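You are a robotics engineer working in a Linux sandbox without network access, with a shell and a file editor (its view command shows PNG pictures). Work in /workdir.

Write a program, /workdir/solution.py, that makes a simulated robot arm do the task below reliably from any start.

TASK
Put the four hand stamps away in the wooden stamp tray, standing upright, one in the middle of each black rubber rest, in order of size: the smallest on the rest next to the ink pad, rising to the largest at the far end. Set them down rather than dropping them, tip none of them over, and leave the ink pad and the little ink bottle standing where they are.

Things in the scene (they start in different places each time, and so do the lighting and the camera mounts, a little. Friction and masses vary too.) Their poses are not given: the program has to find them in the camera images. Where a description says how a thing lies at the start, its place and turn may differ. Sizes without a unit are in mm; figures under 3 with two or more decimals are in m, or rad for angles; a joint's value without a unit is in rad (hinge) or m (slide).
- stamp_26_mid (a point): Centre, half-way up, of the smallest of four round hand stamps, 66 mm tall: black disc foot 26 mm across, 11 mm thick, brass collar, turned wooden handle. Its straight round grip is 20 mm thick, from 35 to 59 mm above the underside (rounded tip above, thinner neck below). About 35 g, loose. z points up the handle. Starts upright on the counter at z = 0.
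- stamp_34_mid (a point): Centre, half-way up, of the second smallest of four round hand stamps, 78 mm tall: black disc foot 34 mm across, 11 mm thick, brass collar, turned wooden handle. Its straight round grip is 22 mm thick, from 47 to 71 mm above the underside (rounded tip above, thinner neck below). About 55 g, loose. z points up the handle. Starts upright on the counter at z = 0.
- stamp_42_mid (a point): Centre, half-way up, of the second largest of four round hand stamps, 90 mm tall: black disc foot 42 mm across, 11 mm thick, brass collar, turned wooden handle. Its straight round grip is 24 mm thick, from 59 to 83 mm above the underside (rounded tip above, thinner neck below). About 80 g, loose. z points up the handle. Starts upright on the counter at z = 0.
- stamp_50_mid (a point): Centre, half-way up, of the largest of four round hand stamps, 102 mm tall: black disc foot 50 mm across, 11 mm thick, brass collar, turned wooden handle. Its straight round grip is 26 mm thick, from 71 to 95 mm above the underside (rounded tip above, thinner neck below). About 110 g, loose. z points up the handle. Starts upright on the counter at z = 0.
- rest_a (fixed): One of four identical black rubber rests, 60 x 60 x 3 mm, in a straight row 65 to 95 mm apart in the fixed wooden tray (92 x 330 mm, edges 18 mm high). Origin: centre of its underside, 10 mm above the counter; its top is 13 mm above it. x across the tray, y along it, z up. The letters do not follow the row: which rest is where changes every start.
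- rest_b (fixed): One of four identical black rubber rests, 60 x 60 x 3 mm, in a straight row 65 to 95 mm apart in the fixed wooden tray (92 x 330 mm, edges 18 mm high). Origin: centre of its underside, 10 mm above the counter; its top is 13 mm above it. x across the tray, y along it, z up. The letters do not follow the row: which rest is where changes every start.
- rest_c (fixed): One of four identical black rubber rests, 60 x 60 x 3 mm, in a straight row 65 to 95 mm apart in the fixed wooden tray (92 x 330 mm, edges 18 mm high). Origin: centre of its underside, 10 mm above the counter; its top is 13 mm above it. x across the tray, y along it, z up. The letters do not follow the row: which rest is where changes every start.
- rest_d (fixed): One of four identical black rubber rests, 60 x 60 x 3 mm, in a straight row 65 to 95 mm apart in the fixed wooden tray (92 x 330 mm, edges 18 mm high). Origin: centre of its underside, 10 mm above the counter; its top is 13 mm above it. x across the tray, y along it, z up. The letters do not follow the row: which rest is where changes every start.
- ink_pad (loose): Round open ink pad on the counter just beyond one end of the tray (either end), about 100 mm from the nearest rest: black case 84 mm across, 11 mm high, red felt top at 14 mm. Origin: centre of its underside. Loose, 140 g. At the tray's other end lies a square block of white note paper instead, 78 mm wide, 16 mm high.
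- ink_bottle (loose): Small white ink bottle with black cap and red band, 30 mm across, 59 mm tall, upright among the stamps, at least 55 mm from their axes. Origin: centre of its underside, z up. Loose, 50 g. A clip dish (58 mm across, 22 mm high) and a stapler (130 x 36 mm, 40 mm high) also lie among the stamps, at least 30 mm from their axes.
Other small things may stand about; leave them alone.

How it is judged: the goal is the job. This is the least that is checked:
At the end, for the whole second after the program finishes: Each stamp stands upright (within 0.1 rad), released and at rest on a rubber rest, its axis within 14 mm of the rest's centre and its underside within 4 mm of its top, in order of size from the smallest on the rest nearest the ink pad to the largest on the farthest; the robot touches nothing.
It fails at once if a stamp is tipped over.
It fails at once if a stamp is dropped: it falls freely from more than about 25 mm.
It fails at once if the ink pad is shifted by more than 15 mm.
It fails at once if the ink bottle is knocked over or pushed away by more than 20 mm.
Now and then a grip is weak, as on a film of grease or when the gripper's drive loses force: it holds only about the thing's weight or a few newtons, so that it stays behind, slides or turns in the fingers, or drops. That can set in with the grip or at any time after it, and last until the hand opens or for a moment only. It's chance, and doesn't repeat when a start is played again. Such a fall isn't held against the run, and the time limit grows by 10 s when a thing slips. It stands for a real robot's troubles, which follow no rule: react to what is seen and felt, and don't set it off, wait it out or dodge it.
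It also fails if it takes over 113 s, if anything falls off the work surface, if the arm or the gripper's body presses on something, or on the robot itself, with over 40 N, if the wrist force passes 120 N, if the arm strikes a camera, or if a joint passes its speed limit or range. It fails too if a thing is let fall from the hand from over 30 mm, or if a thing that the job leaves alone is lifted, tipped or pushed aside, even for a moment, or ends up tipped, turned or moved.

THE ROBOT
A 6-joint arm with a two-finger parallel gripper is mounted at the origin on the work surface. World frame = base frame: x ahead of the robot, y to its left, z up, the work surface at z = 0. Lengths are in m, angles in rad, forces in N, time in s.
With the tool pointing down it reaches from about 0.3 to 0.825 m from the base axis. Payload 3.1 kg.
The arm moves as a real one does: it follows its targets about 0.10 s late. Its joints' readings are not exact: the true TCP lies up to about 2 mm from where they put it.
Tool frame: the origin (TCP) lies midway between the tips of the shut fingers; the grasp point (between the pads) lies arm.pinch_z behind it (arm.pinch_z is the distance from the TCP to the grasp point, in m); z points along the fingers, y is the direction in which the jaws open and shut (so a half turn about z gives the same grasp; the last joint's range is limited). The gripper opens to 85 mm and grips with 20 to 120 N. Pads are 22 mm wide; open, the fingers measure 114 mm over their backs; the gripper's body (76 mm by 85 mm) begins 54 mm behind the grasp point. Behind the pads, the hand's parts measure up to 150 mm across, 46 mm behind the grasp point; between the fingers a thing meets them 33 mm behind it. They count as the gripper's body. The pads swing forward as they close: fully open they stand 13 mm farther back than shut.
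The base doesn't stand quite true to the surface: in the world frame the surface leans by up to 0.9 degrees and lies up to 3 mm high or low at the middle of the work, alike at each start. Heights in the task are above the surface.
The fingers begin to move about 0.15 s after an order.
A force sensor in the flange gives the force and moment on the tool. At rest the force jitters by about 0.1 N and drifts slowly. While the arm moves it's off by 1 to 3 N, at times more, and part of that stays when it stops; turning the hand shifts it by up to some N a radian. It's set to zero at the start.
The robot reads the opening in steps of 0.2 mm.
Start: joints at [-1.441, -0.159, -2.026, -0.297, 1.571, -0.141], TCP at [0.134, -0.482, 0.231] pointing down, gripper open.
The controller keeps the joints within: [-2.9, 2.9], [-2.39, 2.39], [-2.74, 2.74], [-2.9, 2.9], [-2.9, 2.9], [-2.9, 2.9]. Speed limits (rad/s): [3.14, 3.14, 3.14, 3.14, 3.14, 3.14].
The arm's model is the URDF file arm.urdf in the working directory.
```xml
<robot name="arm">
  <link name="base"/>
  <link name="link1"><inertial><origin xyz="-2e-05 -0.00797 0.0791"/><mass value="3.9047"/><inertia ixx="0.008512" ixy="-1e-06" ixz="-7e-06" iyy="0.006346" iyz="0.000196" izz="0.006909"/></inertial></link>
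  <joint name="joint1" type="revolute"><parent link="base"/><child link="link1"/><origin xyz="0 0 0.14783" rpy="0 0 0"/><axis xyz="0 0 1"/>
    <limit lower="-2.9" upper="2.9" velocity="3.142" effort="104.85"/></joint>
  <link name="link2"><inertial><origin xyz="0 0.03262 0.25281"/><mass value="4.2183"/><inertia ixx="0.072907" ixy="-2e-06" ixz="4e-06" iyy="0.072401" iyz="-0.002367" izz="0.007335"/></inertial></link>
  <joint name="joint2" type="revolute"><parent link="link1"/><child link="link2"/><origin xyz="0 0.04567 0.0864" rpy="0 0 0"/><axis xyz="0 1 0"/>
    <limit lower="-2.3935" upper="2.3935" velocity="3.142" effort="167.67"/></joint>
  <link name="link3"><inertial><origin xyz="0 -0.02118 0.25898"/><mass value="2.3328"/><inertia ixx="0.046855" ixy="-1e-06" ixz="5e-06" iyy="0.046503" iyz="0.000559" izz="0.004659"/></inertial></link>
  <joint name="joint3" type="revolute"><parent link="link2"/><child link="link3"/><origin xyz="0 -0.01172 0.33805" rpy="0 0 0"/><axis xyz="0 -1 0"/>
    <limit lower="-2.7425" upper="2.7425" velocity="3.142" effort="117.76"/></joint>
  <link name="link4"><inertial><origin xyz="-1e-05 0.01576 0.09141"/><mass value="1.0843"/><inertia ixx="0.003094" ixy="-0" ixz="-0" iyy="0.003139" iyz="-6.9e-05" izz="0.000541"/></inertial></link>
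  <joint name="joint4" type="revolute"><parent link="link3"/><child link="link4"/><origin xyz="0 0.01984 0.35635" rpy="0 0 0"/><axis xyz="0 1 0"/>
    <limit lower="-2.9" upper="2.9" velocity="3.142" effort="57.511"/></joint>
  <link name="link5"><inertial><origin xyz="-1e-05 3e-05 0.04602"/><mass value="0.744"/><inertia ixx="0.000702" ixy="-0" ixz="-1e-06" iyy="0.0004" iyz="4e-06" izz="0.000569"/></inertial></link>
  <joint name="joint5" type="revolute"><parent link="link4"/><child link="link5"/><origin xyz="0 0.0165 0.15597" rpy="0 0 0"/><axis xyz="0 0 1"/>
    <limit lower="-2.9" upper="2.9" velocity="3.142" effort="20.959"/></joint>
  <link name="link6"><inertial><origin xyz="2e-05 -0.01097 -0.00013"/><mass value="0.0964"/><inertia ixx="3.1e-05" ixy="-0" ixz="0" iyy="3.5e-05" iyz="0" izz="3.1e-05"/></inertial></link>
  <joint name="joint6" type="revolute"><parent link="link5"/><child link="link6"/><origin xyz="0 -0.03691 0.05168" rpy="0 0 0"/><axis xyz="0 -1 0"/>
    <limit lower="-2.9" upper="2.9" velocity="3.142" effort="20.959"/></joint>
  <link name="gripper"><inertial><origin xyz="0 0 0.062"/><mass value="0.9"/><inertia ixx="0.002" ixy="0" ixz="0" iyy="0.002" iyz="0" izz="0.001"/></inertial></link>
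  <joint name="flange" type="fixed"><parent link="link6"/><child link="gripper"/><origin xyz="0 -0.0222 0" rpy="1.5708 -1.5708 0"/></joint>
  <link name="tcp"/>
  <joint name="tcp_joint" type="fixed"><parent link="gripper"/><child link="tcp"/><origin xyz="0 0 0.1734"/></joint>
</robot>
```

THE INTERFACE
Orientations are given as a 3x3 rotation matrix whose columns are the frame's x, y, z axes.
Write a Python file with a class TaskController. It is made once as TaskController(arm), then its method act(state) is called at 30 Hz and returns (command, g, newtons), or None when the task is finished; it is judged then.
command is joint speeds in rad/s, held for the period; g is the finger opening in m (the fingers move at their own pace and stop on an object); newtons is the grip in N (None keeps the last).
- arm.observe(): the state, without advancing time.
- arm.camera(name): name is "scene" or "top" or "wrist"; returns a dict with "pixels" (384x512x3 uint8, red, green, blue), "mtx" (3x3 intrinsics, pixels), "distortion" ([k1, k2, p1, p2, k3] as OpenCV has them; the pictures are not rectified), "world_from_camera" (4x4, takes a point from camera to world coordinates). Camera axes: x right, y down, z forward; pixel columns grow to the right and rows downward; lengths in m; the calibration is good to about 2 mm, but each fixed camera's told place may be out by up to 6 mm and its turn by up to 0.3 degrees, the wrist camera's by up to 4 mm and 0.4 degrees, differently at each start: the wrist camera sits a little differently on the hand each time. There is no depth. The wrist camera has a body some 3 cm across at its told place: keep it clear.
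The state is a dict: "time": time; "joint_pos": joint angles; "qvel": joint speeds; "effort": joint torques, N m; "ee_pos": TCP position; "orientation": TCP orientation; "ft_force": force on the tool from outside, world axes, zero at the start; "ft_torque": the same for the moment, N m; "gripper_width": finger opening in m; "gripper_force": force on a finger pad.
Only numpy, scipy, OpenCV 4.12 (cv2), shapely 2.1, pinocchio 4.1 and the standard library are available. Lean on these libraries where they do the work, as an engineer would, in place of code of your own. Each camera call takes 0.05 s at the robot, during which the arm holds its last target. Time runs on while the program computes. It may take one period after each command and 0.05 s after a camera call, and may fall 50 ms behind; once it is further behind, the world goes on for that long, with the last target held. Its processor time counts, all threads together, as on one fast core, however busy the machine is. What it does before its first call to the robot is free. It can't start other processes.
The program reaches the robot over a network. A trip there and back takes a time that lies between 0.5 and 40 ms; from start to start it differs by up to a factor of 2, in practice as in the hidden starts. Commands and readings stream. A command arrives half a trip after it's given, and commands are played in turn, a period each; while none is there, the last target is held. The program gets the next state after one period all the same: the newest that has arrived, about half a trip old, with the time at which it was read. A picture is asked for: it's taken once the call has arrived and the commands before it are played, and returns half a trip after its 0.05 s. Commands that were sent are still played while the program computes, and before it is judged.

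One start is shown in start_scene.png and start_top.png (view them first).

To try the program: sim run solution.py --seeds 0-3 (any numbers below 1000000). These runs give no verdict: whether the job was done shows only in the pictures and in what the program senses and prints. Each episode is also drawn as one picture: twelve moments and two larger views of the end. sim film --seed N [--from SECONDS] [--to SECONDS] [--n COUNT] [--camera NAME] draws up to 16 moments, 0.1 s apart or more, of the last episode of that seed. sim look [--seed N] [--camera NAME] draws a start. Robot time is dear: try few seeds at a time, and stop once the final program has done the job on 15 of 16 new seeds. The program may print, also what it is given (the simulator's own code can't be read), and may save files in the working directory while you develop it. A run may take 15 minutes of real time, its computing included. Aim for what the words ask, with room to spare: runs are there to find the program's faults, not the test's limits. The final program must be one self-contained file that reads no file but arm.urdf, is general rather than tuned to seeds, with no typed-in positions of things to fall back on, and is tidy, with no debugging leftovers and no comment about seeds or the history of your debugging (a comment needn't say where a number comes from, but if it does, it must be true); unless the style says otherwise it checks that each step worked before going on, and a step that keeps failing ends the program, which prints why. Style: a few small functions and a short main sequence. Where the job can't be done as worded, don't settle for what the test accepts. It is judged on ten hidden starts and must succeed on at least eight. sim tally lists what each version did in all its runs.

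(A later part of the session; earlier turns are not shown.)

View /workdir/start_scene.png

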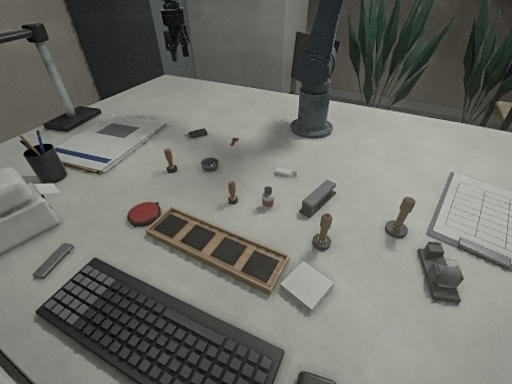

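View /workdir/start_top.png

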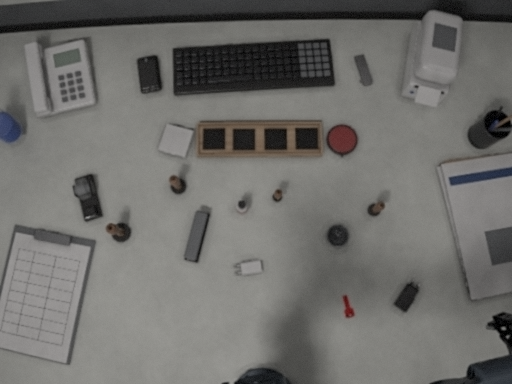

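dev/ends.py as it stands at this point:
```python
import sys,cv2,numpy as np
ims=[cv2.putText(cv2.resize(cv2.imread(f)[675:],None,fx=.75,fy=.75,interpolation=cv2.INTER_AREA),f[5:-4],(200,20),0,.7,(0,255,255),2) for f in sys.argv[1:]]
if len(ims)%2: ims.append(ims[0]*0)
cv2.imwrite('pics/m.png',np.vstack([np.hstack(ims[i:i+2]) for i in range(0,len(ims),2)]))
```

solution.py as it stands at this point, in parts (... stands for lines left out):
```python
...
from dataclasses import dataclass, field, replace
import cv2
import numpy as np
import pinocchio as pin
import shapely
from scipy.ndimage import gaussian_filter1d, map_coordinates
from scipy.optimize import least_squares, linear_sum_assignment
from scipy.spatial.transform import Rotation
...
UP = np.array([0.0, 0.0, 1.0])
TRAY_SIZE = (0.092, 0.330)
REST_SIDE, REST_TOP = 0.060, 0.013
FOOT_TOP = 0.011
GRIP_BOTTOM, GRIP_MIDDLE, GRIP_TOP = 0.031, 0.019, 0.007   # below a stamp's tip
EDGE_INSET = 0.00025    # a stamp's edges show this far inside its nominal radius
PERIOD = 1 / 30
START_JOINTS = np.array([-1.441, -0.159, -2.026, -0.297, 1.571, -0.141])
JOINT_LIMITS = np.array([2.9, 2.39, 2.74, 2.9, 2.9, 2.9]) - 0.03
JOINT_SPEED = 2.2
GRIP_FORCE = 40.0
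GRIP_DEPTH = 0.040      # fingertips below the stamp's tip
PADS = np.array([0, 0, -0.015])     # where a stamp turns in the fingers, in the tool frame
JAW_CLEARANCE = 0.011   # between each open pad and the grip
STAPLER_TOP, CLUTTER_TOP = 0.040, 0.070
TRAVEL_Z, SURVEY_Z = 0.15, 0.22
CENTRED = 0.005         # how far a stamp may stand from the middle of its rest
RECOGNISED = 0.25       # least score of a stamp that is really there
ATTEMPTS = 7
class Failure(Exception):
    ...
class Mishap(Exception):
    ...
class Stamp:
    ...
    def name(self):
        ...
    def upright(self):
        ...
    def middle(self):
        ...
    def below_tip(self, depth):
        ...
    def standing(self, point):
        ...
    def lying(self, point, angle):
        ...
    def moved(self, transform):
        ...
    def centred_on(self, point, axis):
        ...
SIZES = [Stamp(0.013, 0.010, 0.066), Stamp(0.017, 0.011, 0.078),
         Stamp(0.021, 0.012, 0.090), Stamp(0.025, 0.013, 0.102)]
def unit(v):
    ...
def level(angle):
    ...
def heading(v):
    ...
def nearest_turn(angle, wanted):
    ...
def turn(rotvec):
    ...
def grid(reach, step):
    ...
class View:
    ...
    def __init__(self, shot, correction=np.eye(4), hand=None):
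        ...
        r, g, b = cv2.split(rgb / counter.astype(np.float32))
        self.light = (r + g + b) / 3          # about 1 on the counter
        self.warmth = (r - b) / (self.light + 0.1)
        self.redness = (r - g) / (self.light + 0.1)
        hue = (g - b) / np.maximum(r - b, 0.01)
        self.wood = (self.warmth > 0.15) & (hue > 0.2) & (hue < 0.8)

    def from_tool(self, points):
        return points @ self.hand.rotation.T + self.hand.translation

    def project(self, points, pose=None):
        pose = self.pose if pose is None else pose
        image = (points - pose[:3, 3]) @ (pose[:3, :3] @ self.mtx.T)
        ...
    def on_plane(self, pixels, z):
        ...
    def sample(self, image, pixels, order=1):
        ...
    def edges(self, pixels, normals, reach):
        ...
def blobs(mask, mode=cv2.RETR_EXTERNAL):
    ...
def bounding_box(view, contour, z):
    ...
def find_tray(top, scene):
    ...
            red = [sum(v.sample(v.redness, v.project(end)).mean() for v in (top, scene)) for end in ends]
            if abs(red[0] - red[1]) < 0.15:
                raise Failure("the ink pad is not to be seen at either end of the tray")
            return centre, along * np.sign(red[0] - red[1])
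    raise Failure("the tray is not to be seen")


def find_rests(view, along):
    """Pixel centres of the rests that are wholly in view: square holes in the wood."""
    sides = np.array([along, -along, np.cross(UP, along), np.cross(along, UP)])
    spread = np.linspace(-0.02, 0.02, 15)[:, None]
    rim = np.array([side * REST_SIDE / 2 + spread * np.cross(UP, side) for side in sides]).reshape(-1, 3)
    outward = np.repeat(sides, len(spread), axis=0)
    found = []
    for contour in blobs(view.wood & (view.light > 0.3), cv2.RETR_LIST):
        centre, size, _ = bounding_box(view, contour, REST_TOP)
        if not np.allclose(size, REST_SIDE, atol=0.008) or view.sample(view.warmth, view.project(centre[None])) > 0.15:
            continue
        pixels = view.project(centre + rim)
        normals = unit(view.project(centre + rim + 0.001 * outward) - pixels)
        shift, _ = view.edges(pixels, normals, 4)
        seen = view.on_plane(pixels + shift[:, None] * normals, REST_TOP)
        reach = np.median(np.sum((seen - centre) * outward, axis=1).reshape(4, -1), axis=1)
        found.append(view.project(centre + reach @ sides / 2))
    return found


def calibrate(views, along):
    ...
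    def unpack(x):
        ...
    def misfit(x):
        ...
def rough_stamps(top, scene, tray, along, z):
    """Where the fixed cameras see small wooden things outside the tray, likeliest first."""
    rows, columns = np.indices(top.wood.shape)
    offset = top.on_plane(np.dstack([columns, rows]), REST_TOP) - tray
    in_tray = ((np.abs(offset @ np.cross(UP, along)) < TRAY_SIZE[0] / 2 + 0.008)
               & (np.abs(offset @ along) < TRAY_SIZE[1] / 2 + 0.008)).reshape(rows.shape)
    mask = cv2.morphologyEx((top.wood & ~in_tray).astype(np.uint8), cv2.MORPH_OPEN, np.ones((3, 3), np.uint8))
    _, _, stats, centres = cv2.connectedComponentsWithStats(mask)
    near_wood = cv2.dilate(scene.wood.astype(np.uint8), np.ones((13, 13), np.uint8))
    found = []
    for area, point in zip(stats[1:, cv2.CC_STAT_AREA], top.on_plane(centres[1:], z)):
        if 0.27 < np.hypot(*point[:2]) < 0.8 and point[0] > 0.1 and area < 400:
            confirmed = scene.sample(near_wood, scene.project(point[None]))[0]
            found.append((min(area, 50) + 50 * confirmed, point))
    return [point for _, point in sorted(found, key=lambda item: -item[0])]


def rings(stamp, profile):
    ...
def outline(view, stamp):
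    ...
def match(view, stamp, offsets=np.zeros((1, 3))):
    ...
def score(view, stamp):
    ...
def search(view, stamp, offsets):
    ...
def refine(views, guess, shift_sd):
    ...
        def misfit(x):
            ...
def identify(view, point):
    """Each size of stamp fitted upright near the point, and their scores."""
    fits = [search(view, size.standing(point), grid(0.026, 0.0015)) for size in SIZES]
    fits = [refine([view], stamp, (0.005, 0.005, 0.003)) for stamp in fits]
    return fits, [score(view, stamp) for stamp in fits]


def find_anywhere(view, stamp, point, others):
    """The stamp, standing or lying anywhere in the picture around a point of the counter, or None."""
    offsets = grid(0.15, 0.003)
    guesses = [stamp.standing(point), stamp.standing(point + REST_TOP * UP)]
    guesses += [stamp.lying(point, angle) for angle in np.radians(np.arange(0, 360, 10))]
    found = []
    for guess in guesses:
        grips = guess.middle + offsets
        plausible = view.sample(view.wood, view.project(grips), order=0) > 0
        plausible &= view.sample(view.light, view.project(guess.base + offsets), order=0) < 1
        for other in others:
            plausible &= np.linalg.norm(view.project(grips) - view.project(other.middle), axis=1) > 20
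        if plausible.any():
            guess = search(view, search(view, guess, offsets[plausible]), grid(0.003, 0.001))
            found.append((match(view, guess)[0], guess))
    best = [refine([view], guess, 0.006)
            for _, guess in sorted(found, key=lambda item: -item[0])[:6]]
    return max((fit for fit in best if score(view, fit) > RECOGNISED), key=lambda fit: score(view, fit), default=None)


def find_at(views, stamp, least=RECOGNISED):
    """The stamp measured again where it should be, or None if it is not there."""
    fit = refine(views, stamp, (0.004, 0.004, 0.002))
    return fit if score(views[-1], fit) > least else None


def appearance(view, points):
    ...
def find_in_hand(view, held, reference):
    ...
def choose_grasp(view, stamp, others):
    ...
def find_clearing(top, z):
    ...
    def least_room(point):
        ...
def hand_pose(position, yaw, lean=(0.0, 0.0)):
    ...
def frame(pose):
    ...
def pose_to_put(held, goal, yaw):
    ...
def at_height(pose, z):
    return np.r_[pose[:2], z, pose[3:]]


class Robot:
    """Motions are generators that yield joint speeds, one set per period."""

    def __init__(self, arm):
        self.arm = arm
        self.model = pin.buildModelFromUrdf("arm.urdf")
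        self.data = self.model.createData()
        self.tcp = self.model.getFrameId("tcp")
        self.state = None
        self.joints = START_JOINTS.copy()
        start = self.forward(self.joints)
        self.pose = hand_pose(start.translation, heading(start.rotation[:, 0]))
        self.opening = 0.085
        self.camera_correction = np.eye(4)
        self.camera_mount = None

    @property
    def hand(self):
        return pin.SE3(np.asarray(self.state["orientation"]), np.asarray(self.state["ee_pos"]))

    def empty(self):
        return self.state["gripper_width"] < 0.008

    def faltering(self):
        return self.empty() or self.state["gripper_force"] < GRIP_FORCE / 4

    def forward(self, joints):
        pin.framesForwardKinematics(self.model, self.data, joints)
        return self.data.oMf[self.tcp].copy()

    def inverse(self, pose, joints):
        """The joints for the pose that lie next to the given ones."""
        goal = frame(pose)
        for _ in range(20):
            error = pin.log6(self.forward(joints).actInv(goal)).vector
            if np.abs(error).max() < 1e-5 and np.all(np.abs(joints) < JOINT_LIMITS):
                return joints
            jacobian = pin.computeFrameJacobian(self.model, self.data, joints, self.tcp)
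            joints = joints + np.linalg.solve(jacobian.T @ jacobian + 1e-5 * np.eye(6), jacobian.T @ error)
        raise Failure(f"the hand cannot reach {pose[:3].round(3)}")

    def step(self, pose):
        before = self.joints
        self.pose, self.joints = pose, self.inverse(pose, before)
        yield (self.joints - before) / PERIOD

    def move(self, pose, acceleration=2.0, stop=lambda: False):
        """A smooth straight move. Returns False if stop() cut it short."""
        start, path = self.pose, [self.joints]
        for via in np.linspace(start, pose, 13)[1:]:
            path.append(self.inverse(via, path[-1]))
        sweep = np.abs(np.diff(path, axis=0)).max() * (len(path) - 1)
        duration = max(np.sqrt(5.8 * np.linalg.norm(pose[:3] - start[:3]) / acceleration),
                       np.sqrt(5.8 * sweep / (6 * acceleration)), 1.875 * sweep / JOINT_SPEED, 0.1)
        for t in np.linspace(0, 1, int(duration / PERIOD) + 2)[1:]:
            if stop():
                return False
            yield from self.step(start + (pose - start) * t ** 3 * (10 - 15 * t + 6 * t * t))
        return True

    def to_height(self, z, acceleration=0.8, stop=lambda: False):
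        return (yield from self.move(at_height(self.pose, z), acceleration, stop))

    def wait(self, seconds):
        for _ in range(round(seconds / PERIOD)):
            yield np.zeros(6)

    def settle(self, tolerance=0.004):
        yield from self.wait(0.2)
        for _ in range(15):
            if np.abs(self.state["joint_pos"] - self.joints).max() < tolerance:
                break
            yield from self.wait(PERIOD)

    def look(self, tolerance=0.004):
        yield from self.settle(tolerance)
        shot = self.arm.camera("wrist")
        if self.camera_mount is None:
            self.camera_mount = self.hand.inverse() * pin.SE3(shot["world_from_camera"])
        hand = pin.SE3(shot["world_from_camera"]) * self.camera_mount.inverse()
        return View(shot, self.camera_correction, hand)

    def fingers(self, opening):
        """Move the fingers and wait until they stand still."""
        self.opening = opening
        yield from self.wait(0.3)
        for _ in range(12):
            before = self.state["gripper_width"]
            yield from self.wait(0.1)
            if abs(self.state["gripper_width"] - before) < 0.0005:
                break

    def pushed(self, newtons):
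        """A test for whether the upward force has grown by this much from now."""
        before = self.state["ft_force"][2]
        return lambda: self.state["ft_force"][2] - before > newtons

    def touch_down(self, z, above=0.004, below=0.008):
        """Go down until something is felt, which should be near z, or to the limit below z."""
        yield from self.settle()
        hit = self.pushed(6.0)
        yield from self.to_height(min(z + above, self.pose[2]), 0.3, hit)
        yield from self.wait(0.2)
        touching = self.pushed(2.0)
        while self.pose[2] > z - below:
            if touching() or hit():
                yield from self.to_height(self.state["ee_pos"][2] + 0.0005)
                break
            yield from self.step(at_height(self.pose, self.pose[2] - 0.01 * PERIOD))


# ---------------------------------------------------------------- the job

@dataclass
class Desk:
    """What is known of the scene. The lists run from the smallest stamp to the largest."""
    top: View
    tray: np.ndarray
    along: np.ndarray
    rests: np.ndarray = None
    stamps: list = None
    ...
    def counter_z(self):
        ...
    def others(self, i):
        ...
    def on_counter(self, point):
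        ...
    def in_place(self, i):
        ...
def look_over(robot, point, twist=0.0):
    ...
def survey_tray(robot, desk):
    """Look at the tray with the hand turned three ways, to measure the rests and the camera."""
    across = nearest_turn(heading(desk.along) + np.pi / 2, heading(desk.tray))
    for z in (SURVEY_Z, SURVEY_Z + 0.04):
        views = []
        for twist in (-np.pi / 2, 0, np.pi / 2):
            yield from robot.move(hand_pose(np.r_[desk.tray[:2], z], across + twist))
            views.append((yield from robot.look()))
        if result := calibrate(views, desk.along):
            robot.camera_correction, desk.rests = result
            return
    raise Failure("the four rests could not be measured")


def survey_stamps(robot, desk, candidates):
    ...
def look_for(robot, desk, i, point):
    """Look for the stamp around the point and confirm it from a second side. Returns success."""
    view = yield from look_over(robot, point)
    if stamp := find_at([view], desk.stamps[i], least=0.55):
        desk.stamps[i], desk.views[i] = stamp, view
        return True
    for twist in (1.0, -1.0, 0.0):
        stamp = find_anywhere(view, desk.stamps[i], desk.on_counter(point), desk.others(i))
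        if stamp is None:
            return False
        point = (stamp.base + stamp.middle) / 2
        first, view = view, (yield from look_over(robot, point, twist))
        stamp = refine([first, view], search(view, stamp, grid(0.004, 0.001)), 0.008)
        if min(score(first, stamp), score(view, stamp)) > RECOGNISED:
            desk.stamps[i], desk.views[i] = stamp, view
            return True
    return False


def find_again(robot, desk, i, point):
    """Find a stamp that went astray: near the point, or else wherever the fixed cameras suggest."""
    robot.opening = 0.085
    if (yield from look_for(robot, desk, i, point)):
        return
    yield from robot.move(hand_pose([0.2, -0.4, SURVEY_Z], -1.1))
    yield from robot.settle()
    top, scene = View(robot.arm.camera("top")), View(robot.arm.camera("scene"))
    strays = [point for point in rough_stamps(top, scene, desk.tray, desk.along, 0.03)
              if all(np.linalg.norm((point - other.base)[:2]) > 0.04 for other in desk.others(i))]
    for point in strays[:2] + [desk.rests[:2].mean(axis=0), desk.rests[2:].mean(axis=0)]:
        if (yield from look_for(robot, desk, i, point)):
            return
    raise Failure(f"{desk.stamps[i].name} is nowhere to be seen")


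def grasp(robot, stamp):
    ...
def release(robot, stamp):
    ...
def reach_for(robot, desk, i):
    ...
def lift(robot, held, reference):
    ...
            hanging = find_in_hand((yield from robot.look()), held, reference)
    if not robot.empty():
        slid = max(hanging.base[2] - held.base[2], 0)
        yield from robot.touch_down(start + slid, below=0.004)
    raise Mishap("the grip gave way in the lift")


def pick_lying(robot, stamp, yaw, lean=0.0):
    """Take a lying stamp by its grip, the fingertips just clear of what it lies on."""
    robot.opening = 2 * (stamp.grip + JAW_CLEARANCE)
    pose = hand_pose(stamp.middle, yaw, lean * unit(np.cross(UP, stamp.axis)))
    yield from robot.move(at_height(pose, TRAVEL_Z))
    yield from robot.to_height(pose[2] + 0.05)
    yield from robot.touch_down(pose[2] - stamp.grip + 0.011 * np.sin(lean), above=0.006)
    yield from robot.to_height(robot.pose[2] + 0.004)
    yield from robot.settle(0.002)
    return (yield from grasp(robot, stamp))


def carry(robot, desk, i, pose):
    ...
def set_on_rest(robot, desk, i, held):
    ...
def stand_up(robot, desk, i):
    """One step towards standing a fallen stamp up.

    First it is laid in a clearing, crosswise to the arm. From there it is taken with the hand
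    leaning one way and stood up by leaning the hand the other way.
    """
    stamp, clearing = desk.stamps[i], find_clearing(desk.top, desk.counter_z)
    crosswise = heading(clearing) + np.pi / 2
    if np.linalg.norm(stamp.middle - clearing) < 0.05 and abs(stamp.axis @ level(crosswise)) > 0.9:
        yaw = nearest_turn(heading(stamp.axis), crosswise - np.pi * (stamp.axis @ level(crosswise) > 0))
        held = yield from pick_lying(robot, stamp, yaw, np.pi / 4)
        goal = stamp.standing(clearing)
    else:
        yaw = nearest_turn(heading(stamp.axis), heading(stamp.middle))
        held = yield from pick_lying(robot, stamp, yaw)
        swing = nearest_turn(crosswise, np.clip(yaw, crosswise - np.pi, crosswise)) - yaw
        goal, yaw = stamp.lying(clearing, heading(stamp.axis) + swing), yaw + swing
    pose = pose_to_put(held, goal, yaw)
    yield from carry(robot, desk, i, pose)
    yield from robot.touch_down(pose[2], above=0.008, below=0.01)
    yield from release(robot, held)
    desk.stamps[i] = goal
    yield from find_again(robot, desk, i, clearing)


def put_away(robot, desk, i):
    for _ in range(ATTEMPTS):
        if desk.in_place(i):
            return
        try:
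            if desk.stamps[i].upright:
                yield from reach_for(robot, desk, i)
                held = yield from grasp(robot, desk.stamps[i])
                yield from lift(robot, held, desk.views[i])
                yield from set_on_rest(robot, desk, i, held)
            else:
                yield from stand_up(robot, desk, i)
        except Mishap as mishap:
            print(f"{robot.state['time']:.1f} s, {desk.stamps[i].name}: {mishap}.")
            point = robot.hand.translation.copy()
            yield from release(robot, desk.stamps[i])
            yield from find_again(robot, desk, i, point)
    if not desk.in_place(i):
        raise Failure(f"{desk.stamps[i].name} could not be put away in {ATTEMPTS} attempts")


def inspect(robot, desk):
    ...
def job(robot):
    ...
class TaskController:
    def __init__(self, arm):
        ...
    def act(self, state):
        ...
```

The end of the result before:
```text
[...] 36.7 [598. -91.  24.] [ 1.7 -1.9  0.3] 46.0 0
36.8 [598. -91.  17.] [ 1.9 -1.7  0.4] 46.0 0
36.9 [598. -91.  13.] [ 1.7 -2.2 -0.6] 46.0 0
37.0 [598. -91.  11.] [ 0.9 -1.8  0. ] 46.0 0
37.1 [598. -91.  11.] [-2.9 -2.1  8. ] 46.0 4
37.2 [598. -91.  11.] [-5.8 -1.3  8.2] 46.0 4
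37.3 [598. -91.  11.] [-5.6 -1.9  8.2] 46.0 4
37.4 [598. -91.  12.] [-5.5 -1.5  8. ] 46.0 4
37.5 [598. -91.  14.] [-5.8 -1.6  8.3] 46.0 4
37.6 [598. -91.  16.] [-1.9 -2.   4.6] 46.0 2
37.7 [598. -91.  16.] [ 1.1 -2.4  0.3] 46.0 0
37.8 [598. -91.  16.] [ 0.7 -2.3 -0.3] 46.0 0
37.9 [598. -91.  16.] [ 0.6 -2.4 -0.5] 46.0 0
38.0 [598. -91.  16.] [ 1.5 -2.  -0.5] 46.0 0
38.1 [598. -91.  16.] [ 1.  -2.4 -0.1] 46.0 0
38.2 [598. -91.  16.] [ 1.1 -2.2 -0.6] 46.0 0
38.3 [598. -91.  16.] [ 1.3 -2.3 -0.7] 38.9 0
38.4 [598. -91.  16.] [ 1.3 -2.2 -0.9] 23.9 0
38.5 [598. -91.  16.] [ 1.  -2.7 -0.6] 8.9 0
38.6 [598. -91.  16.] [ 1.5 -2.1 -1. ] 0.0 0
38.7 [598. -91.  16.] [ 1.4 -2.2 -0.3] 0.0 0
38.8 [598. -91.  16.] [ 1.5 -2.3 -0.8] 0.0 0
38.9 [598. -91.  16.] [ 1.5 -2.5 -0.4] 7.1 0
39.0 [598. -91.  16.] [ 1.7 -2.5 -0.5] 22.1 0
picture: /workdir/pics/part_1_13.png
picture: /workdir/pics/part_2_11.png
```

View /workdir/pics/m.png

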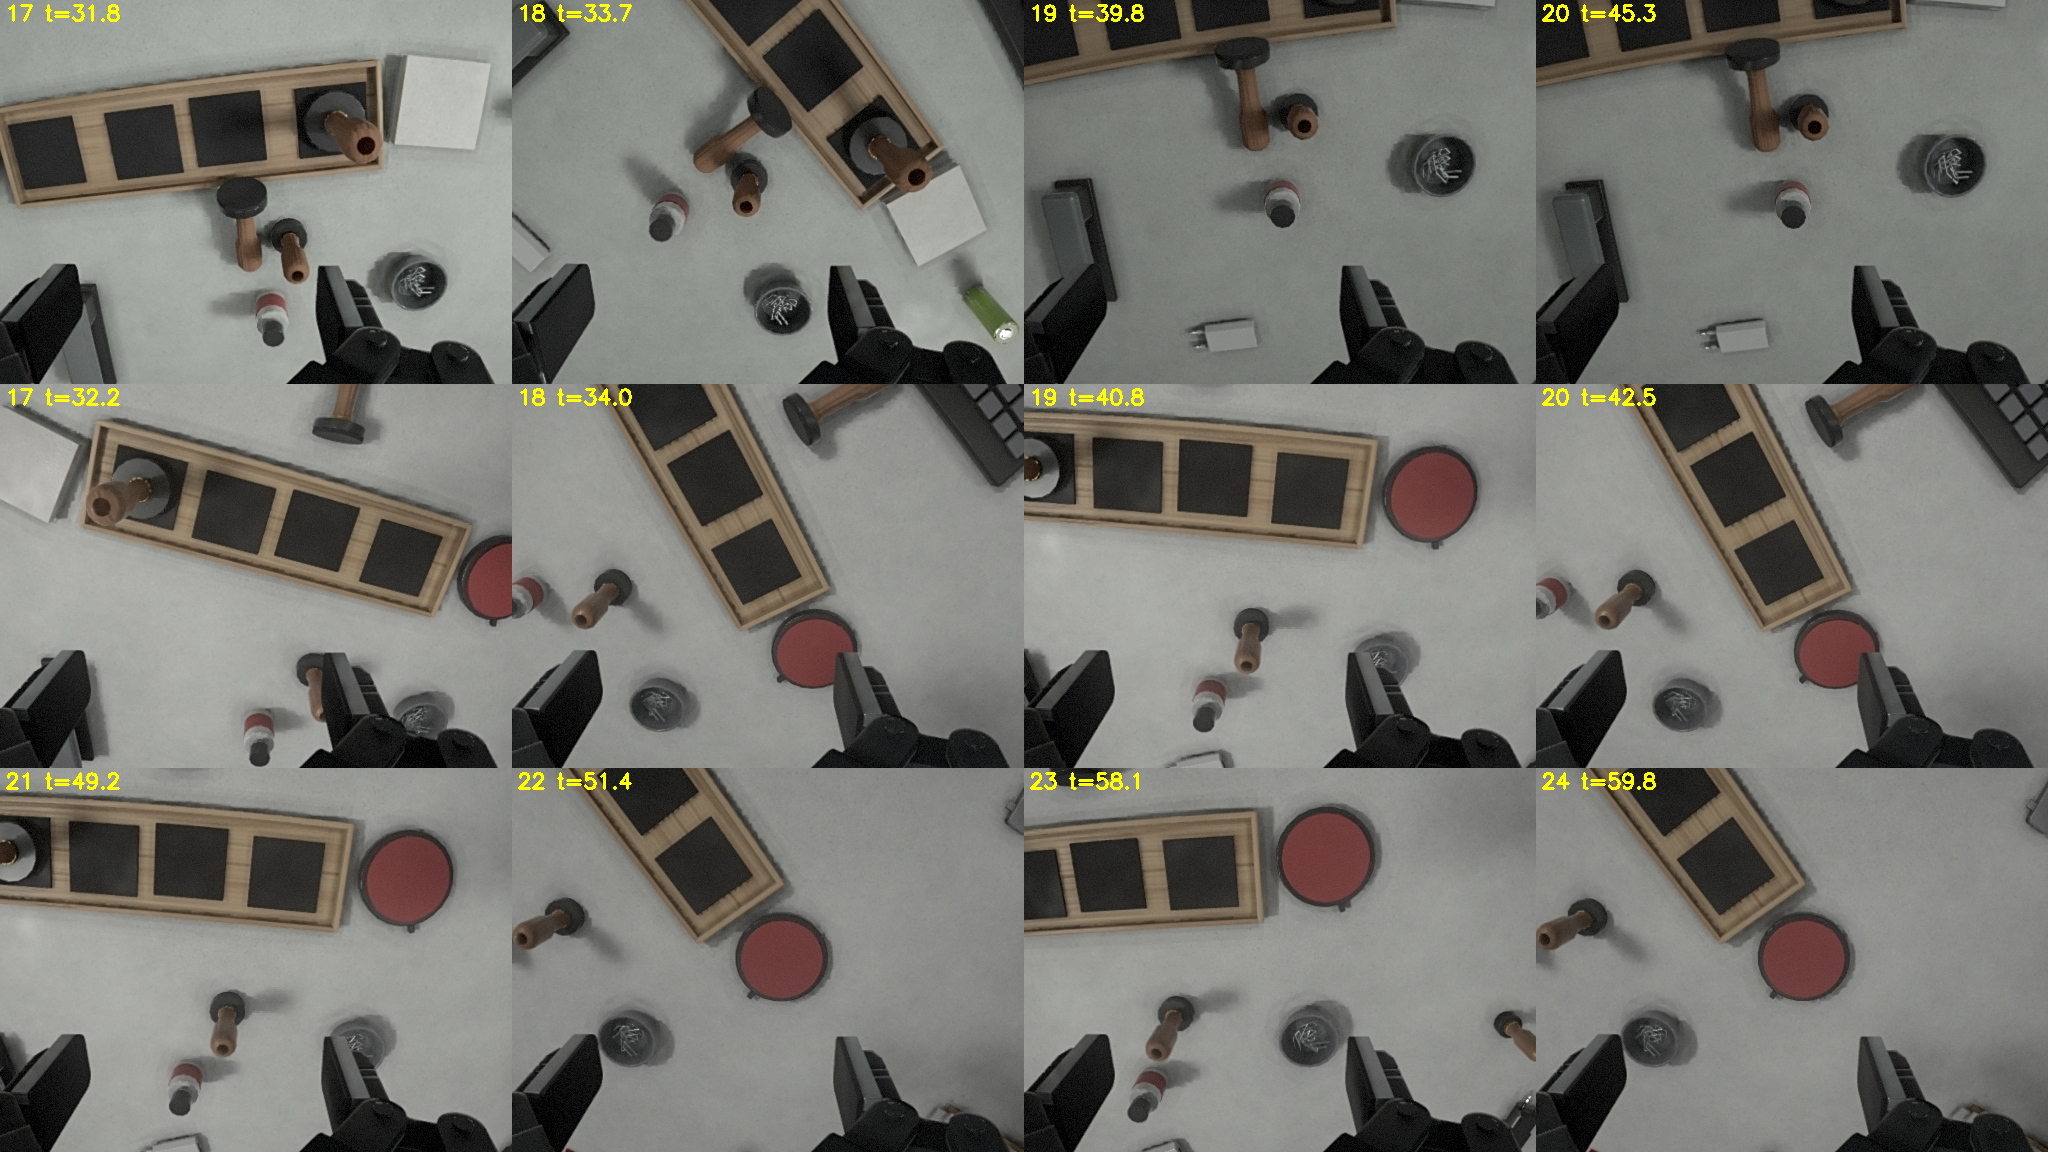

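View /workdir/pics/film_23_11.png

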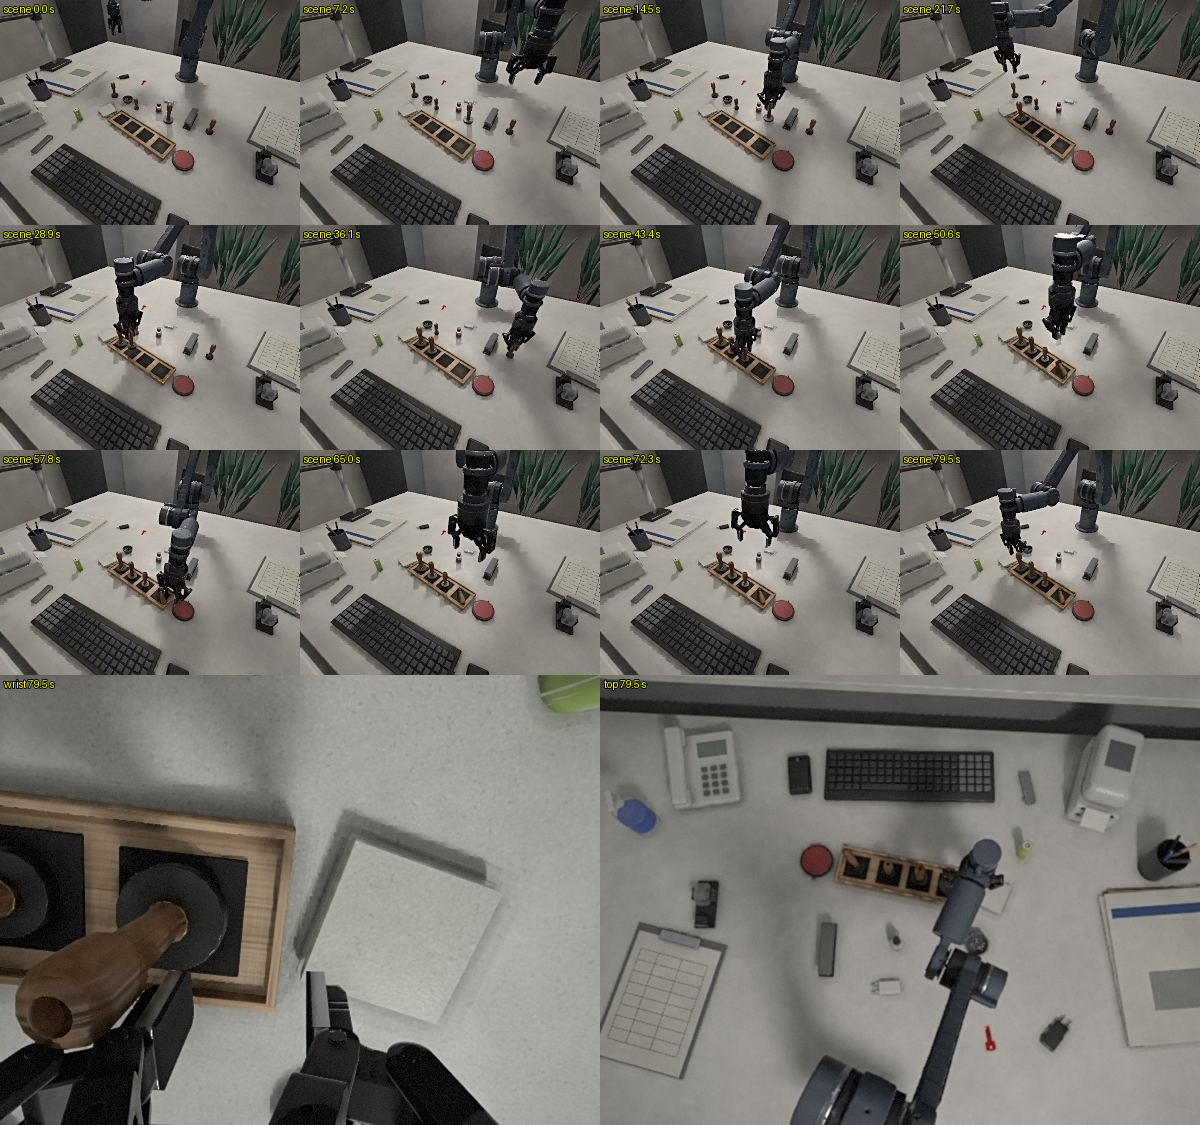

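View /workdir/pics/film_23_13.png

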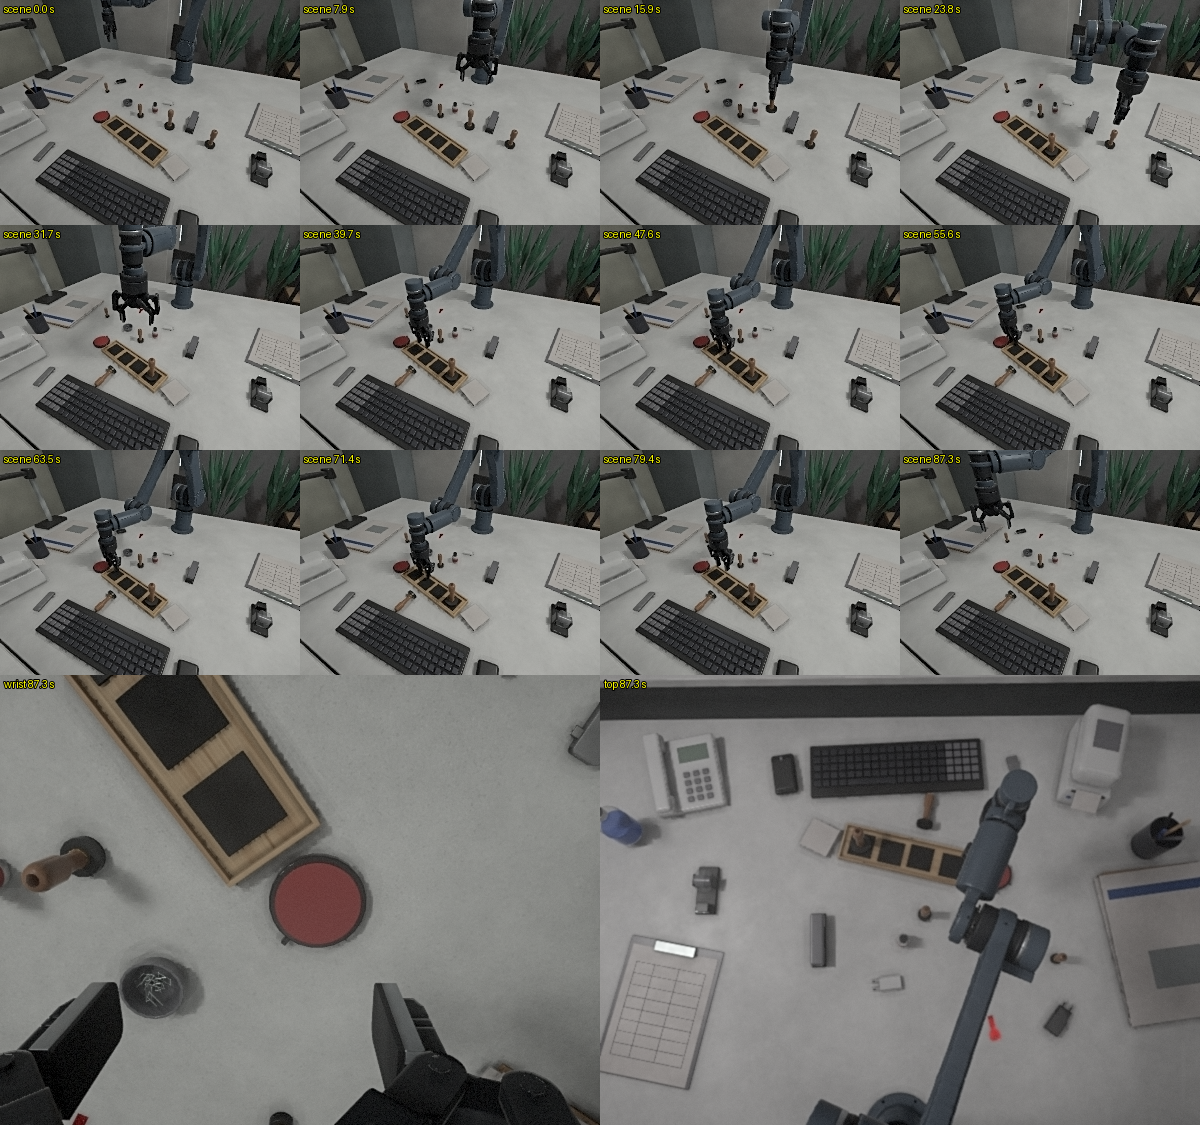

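```bash
cd /workdir; python - <<'E'
s=open('solution.py').read()
def rep(a,b,n=1):
    global s
    assert s.count(a)==n,(s.count(a),a)
    s=s.replace(a,b)
def between(a,b,new):
    global s
    i=s.index(a);j=s.index(b,i);s=s[:i]+new+s[j:]
between("    rows, columns = np.indices(top.wood.shape)","    mask = cv2.morph","    in_tray = over_tray(top.on_plane(top.all_pixels(), REST_TOP), tray, along).reshape(top.wood.shape)\n")
rep("    def from_tool(",'''    def all_pixels(self):
        return np.dstack(np.indices(self.light.shape)[::-1])

    def from_tool(''')
rep("def find_rests(",'''def over_tray(points, tray, along):
    offsets = np.abs((points - tray) @ np.array([np.cross(UP, along), along]).T)
    return np.all(offsets < np.array(TRAY_SIZE) / 2 + 0.008, axis=1)


def find_rests(''')
between("def find_anywhere","def find_at",'''def handle_mask(view, desk):
    """Wooden pixels, leaving out those that look just as the empty tray did."""
    points = view.on_plane(view.all_pixels(), desk.counter_z + REST_TOP)
    empty = desk.empty_tray
    before = empty.sample(cv2.dilate(empty.redness, np.ones((3, 3))), empty.project(points), order=0)
    before = (before * over_tray(points, desk.tray, desk.along)).reshape(view.light.shape)
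    return view.wood & (view.redness > before + 0.04)


def find_anywhere(view, handles, stamp, point, others):
    """The stamp, standing or lying anywhere in the picture around a point of the counter, or None."""
    def on_handle(guess, offsets):
        depths = np.linspace(0.005, guess.height - 0.025, 8)[:, None]
        return view.sample(handles, view.project(guess.below_tip(depths) + offsets[:, None]), 0).mean(axis=1)

    offsets = grid(0.18, 0.003)
    guesses = [stamp.standing(point), stamp.standing(point + REST_TOP * UP)]
    guesses += [stamp.lying(point + 0.005 * UP, angle) for angle in np.radians(np.arange(0, 360, 10))]
    found = []
    for guess in guesses:
        near = offsets[view.sample(handles, view.project(guess.middle + offsets), 0) > 0]
        for other in others:
            near = near[np.linalg.norm(view.project(guess.middle + near) - view.project(other.middle), axis=1) > 20]
        near = near[on_handle(guess, near) > 0.7]
        if len(near):
            guess = search(view, search(view, guess, near), grid(0.003, 0.001))
            found.append((match(view, guess)[0], guess))
    fits = [refine([view], guess, 0.006) for _, guess in sorted(found, key=lambda item: -item[0])[:6]]
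    return max((fit for fit in fits if score(view, fit) > RECOGNISED), key=lambda fit: score(view, fit), default=None)


''')
rep("find_anywhere(view, desk.stamps[i], desk","find_anywhere(view, handle_mask(view, desk), desk.stamps[i], desk")
rep("    rests: np.ndarray = None\n","    empty_tray: View = None\n    rests: np.ndarray = None\n")
rep('''            robot.camera_correction, desk.rests = result
''','''            robot.camera_correction, desk.rests = result
            desk.empty_tray = views[1]
            desk.empty_tray.pose = desk.empty_tray.pose @ robot.camera_correction
''')
between("def pick_lying","def carry",'''def in_the_way(pose, stamp):
    """Whether the hand, which widens above the half-open fingers, would touch the stamp."""
    hand = frame(pose)
    x, y, z = ((stamp.below_tip(np.linspace(0, stamp.height, 8)[:, None]) - hand.translation) @ hand.rotation).T
    half_x = np.interp(-z, [0.04, 0.07], [0.013, 0.04])
    half_y = np.interp(-z, [0.03, 0.065], [0.039, 0.07])
    return np.any((np.abs(x) < half_x + stamp.grip) & (np.abs(y) < half_y + stamp.grip))


def pick_lying(robot, stamp, others, yaw, leans):
    """Take a lying stamp by its grip, the fingertips just clear of what it lies on."""
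    for lean in leans:
        pose = hand_pose(stamp.middle, yaw, lean * unit(np.cross(UP, stamp.axis)))
        if not any(in_the_way(pose, other) for other in others):
            break
    else:
        raise Failure(f"{stamp.name} has fallen too close to another to be taken")
    robot.opening = 2 * (stamp.grip + JAW_CLEARANCE)
    yield from robot.move(at_height(pose, TRAVEL_Z))
    yield from robot.settle()
    yield from robot.touch_down(pose[2] - stamp.grip + 0.011 * abs(np.sin(lean)), above=0.008)
    yield from robot.to_height(robot.pose[2] + 0.004)
    yield from robot.settle(0.002)
    return (yield from grasp(robot, stamp))


''')
rep("    yield from robot.settle()\n    yield from robot.touch_down(pose[2] - stamp.grip","    yield from robot.touch_down(pose[2] - stamp.grip")
rep("pick_lying(robot, stamp, yaw, np.pi / 4)","pick_lying(robot, stamp, desk.others(i), yaw, [np.pi / 4])")
rep("pick_lying(robot, stamp, yaw)","pick_lying(robot, stamp, desk.others(i), yaw, [0.0, 0.3, -0.3])")
rep('''            else:
                yield from stand_up(robot, desk, i)
''','''            else:
                yield from make_room(robot, desk, i)
                yield from stand_up(robot, desk, i)
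''')
rep("def put_away(",'''def make_room(robot, desk, i):
    """Put away first the waiting stamps that stand close to a fallen one."""
    for j in reversed(range(i)):
        waiting = desk.stamps[j]
        if not desk.in_place(j) and np.linalg.norm((waiting.base - desk.stamps[i].middle)[:2]) < 0.09:
            yield from find_again(robot, desk, j, waiting.base)
            yield from put_away(robot, desk, j)


def put_away(''')
open('solution.py','w').write(s)
E
cat > dev/t4.py <<'E'
import sys,pickle,time;sys.path.insert(0,'.')
from solution import *
sh,tr,C=pickle.load(open(sys.argv[1],'rb'))
top=View(sh[0][1]);d=Desk(top,*find_tray(top,View(sh[1][1])));_,d.rests=calibrate([View(s[1]) for s in sh[2:5]],d.along);d.empty_tray=View(sh[3][1],C)
ims=[]
for i in eval(sys.argv[2]):
    v=View(sh[i][1],C);t=time.time();m=handle_mask(v,d)
    r=find_anywhere(v,m,SIZES[int(sys.argv[3])],d.on_counter(sh[i][2]['ee_pos']),[SIZES[k].standing(d.rests[k]) for k in range(int(sys.argv[3])+1,4)])
    print(i,r and (r.base.round(3),r.axis.round(2),score(v,r)),time.time()-t)
    im=cv2.undistort(sh[i][1]['pixels'],v.mtx,np.array(sh[i][1]['distortion']))[...,::-1].copy();im[m,2]=255
    if r:
        for q in v.project(outline(v,r)[0]): cv2.circle(im,tuple(q.round().astype(int)),1,(0,255,0))
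    ims.append(im)
cv2.imwrite(sys.argv[4],np.hstack(ims))
E
python dev/t4.py data/r_219093914.pkl "(17,18,19,21)" 2 pics/a.png; python dev/t4.py data/r_219075216.pkl "(17,18,19,13)" 2 pics/b.png;python dev/t4.py data/r_218616050.pkl "(27,28,29,-1)" 0 pics/c.png; python dev/t4.py data/r_218958818.pkl "(-1,-2,-3,13)" 0 pics/d.png; python -c "
import cv2,numpy as np;cv2.imwrite('pics/m.png',np.vstack([cv2.imread(f'pics/{k}.png') for k in 'abcd']))"
```

View /workdir/pics/m.png

```text
17 (array([ 0.71 , -0.068,  0.022]), array([ 0.98, -0.14, -0.1 ]), np.float64(0.3615809137170965)) 0.4485175609588623
18 None 0.4958646297454834
19 None 0.3508901596069336
21 None 0.344773530960083
17 (array([ 0.612, -0.006,  0.034]), array([-0.97, -0.1 , -0.2 ]), np.float64(0.6009409729639689)) 0.5044457912445068
18 (array([ 0.613, -0.009,  0.024]), array([-1.  , -0.05, -0.07]), np.float64(0.6104342247310437)) 0.48462343215942383
19 (array([ 0.613, -0.006,  0.033]), array([-0.98, -0.1 , -0.15]), np.float64(0.6985626709766877)) 0.4317312240600586
13 None 0.483997106552124
27 (array([0.603, 0.237, 0.019]), array([-0.19,  0.98,  0.01]), np.float64(0.6162627856982382)) 0.4737975597381592
28 (array([0.604, 0.235, 0.023]), array([-0.2 ,  0.98, -0.04]), np.float64(0.5934483110904694)) 0.424943208694458
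29 (array([0.305, 0.307, 0.016]), array([-0.78,  0.63, -0.05]), np.float64(0.7096553325653077)) 0.39664673805236816
-1 (array([0.617, 0.171, 0.009]), array([-0., -0.,  1.]), np.float64(0.5311517715454102)) 0.4951145648956299
-1 (array([ 0.613,  0.126, -0.003]), array([ 0., -0.,  1.]), np.float64(0.4228620529174805)) 0.49150657653808594
-2 (array([0.586, 0.135, 0.014]), array([ 0.97,  0.26, -0.05]), np.float64(0.2886336550993078)) 0.4188392162322998
-3 None 0.34089207649230957
13 (array([ 0.622, -0.072,  0.022]), array([ 1.  , -0.06, -0.01]), np.float64(0.27205918676712937)) 0.32388782501220703
```

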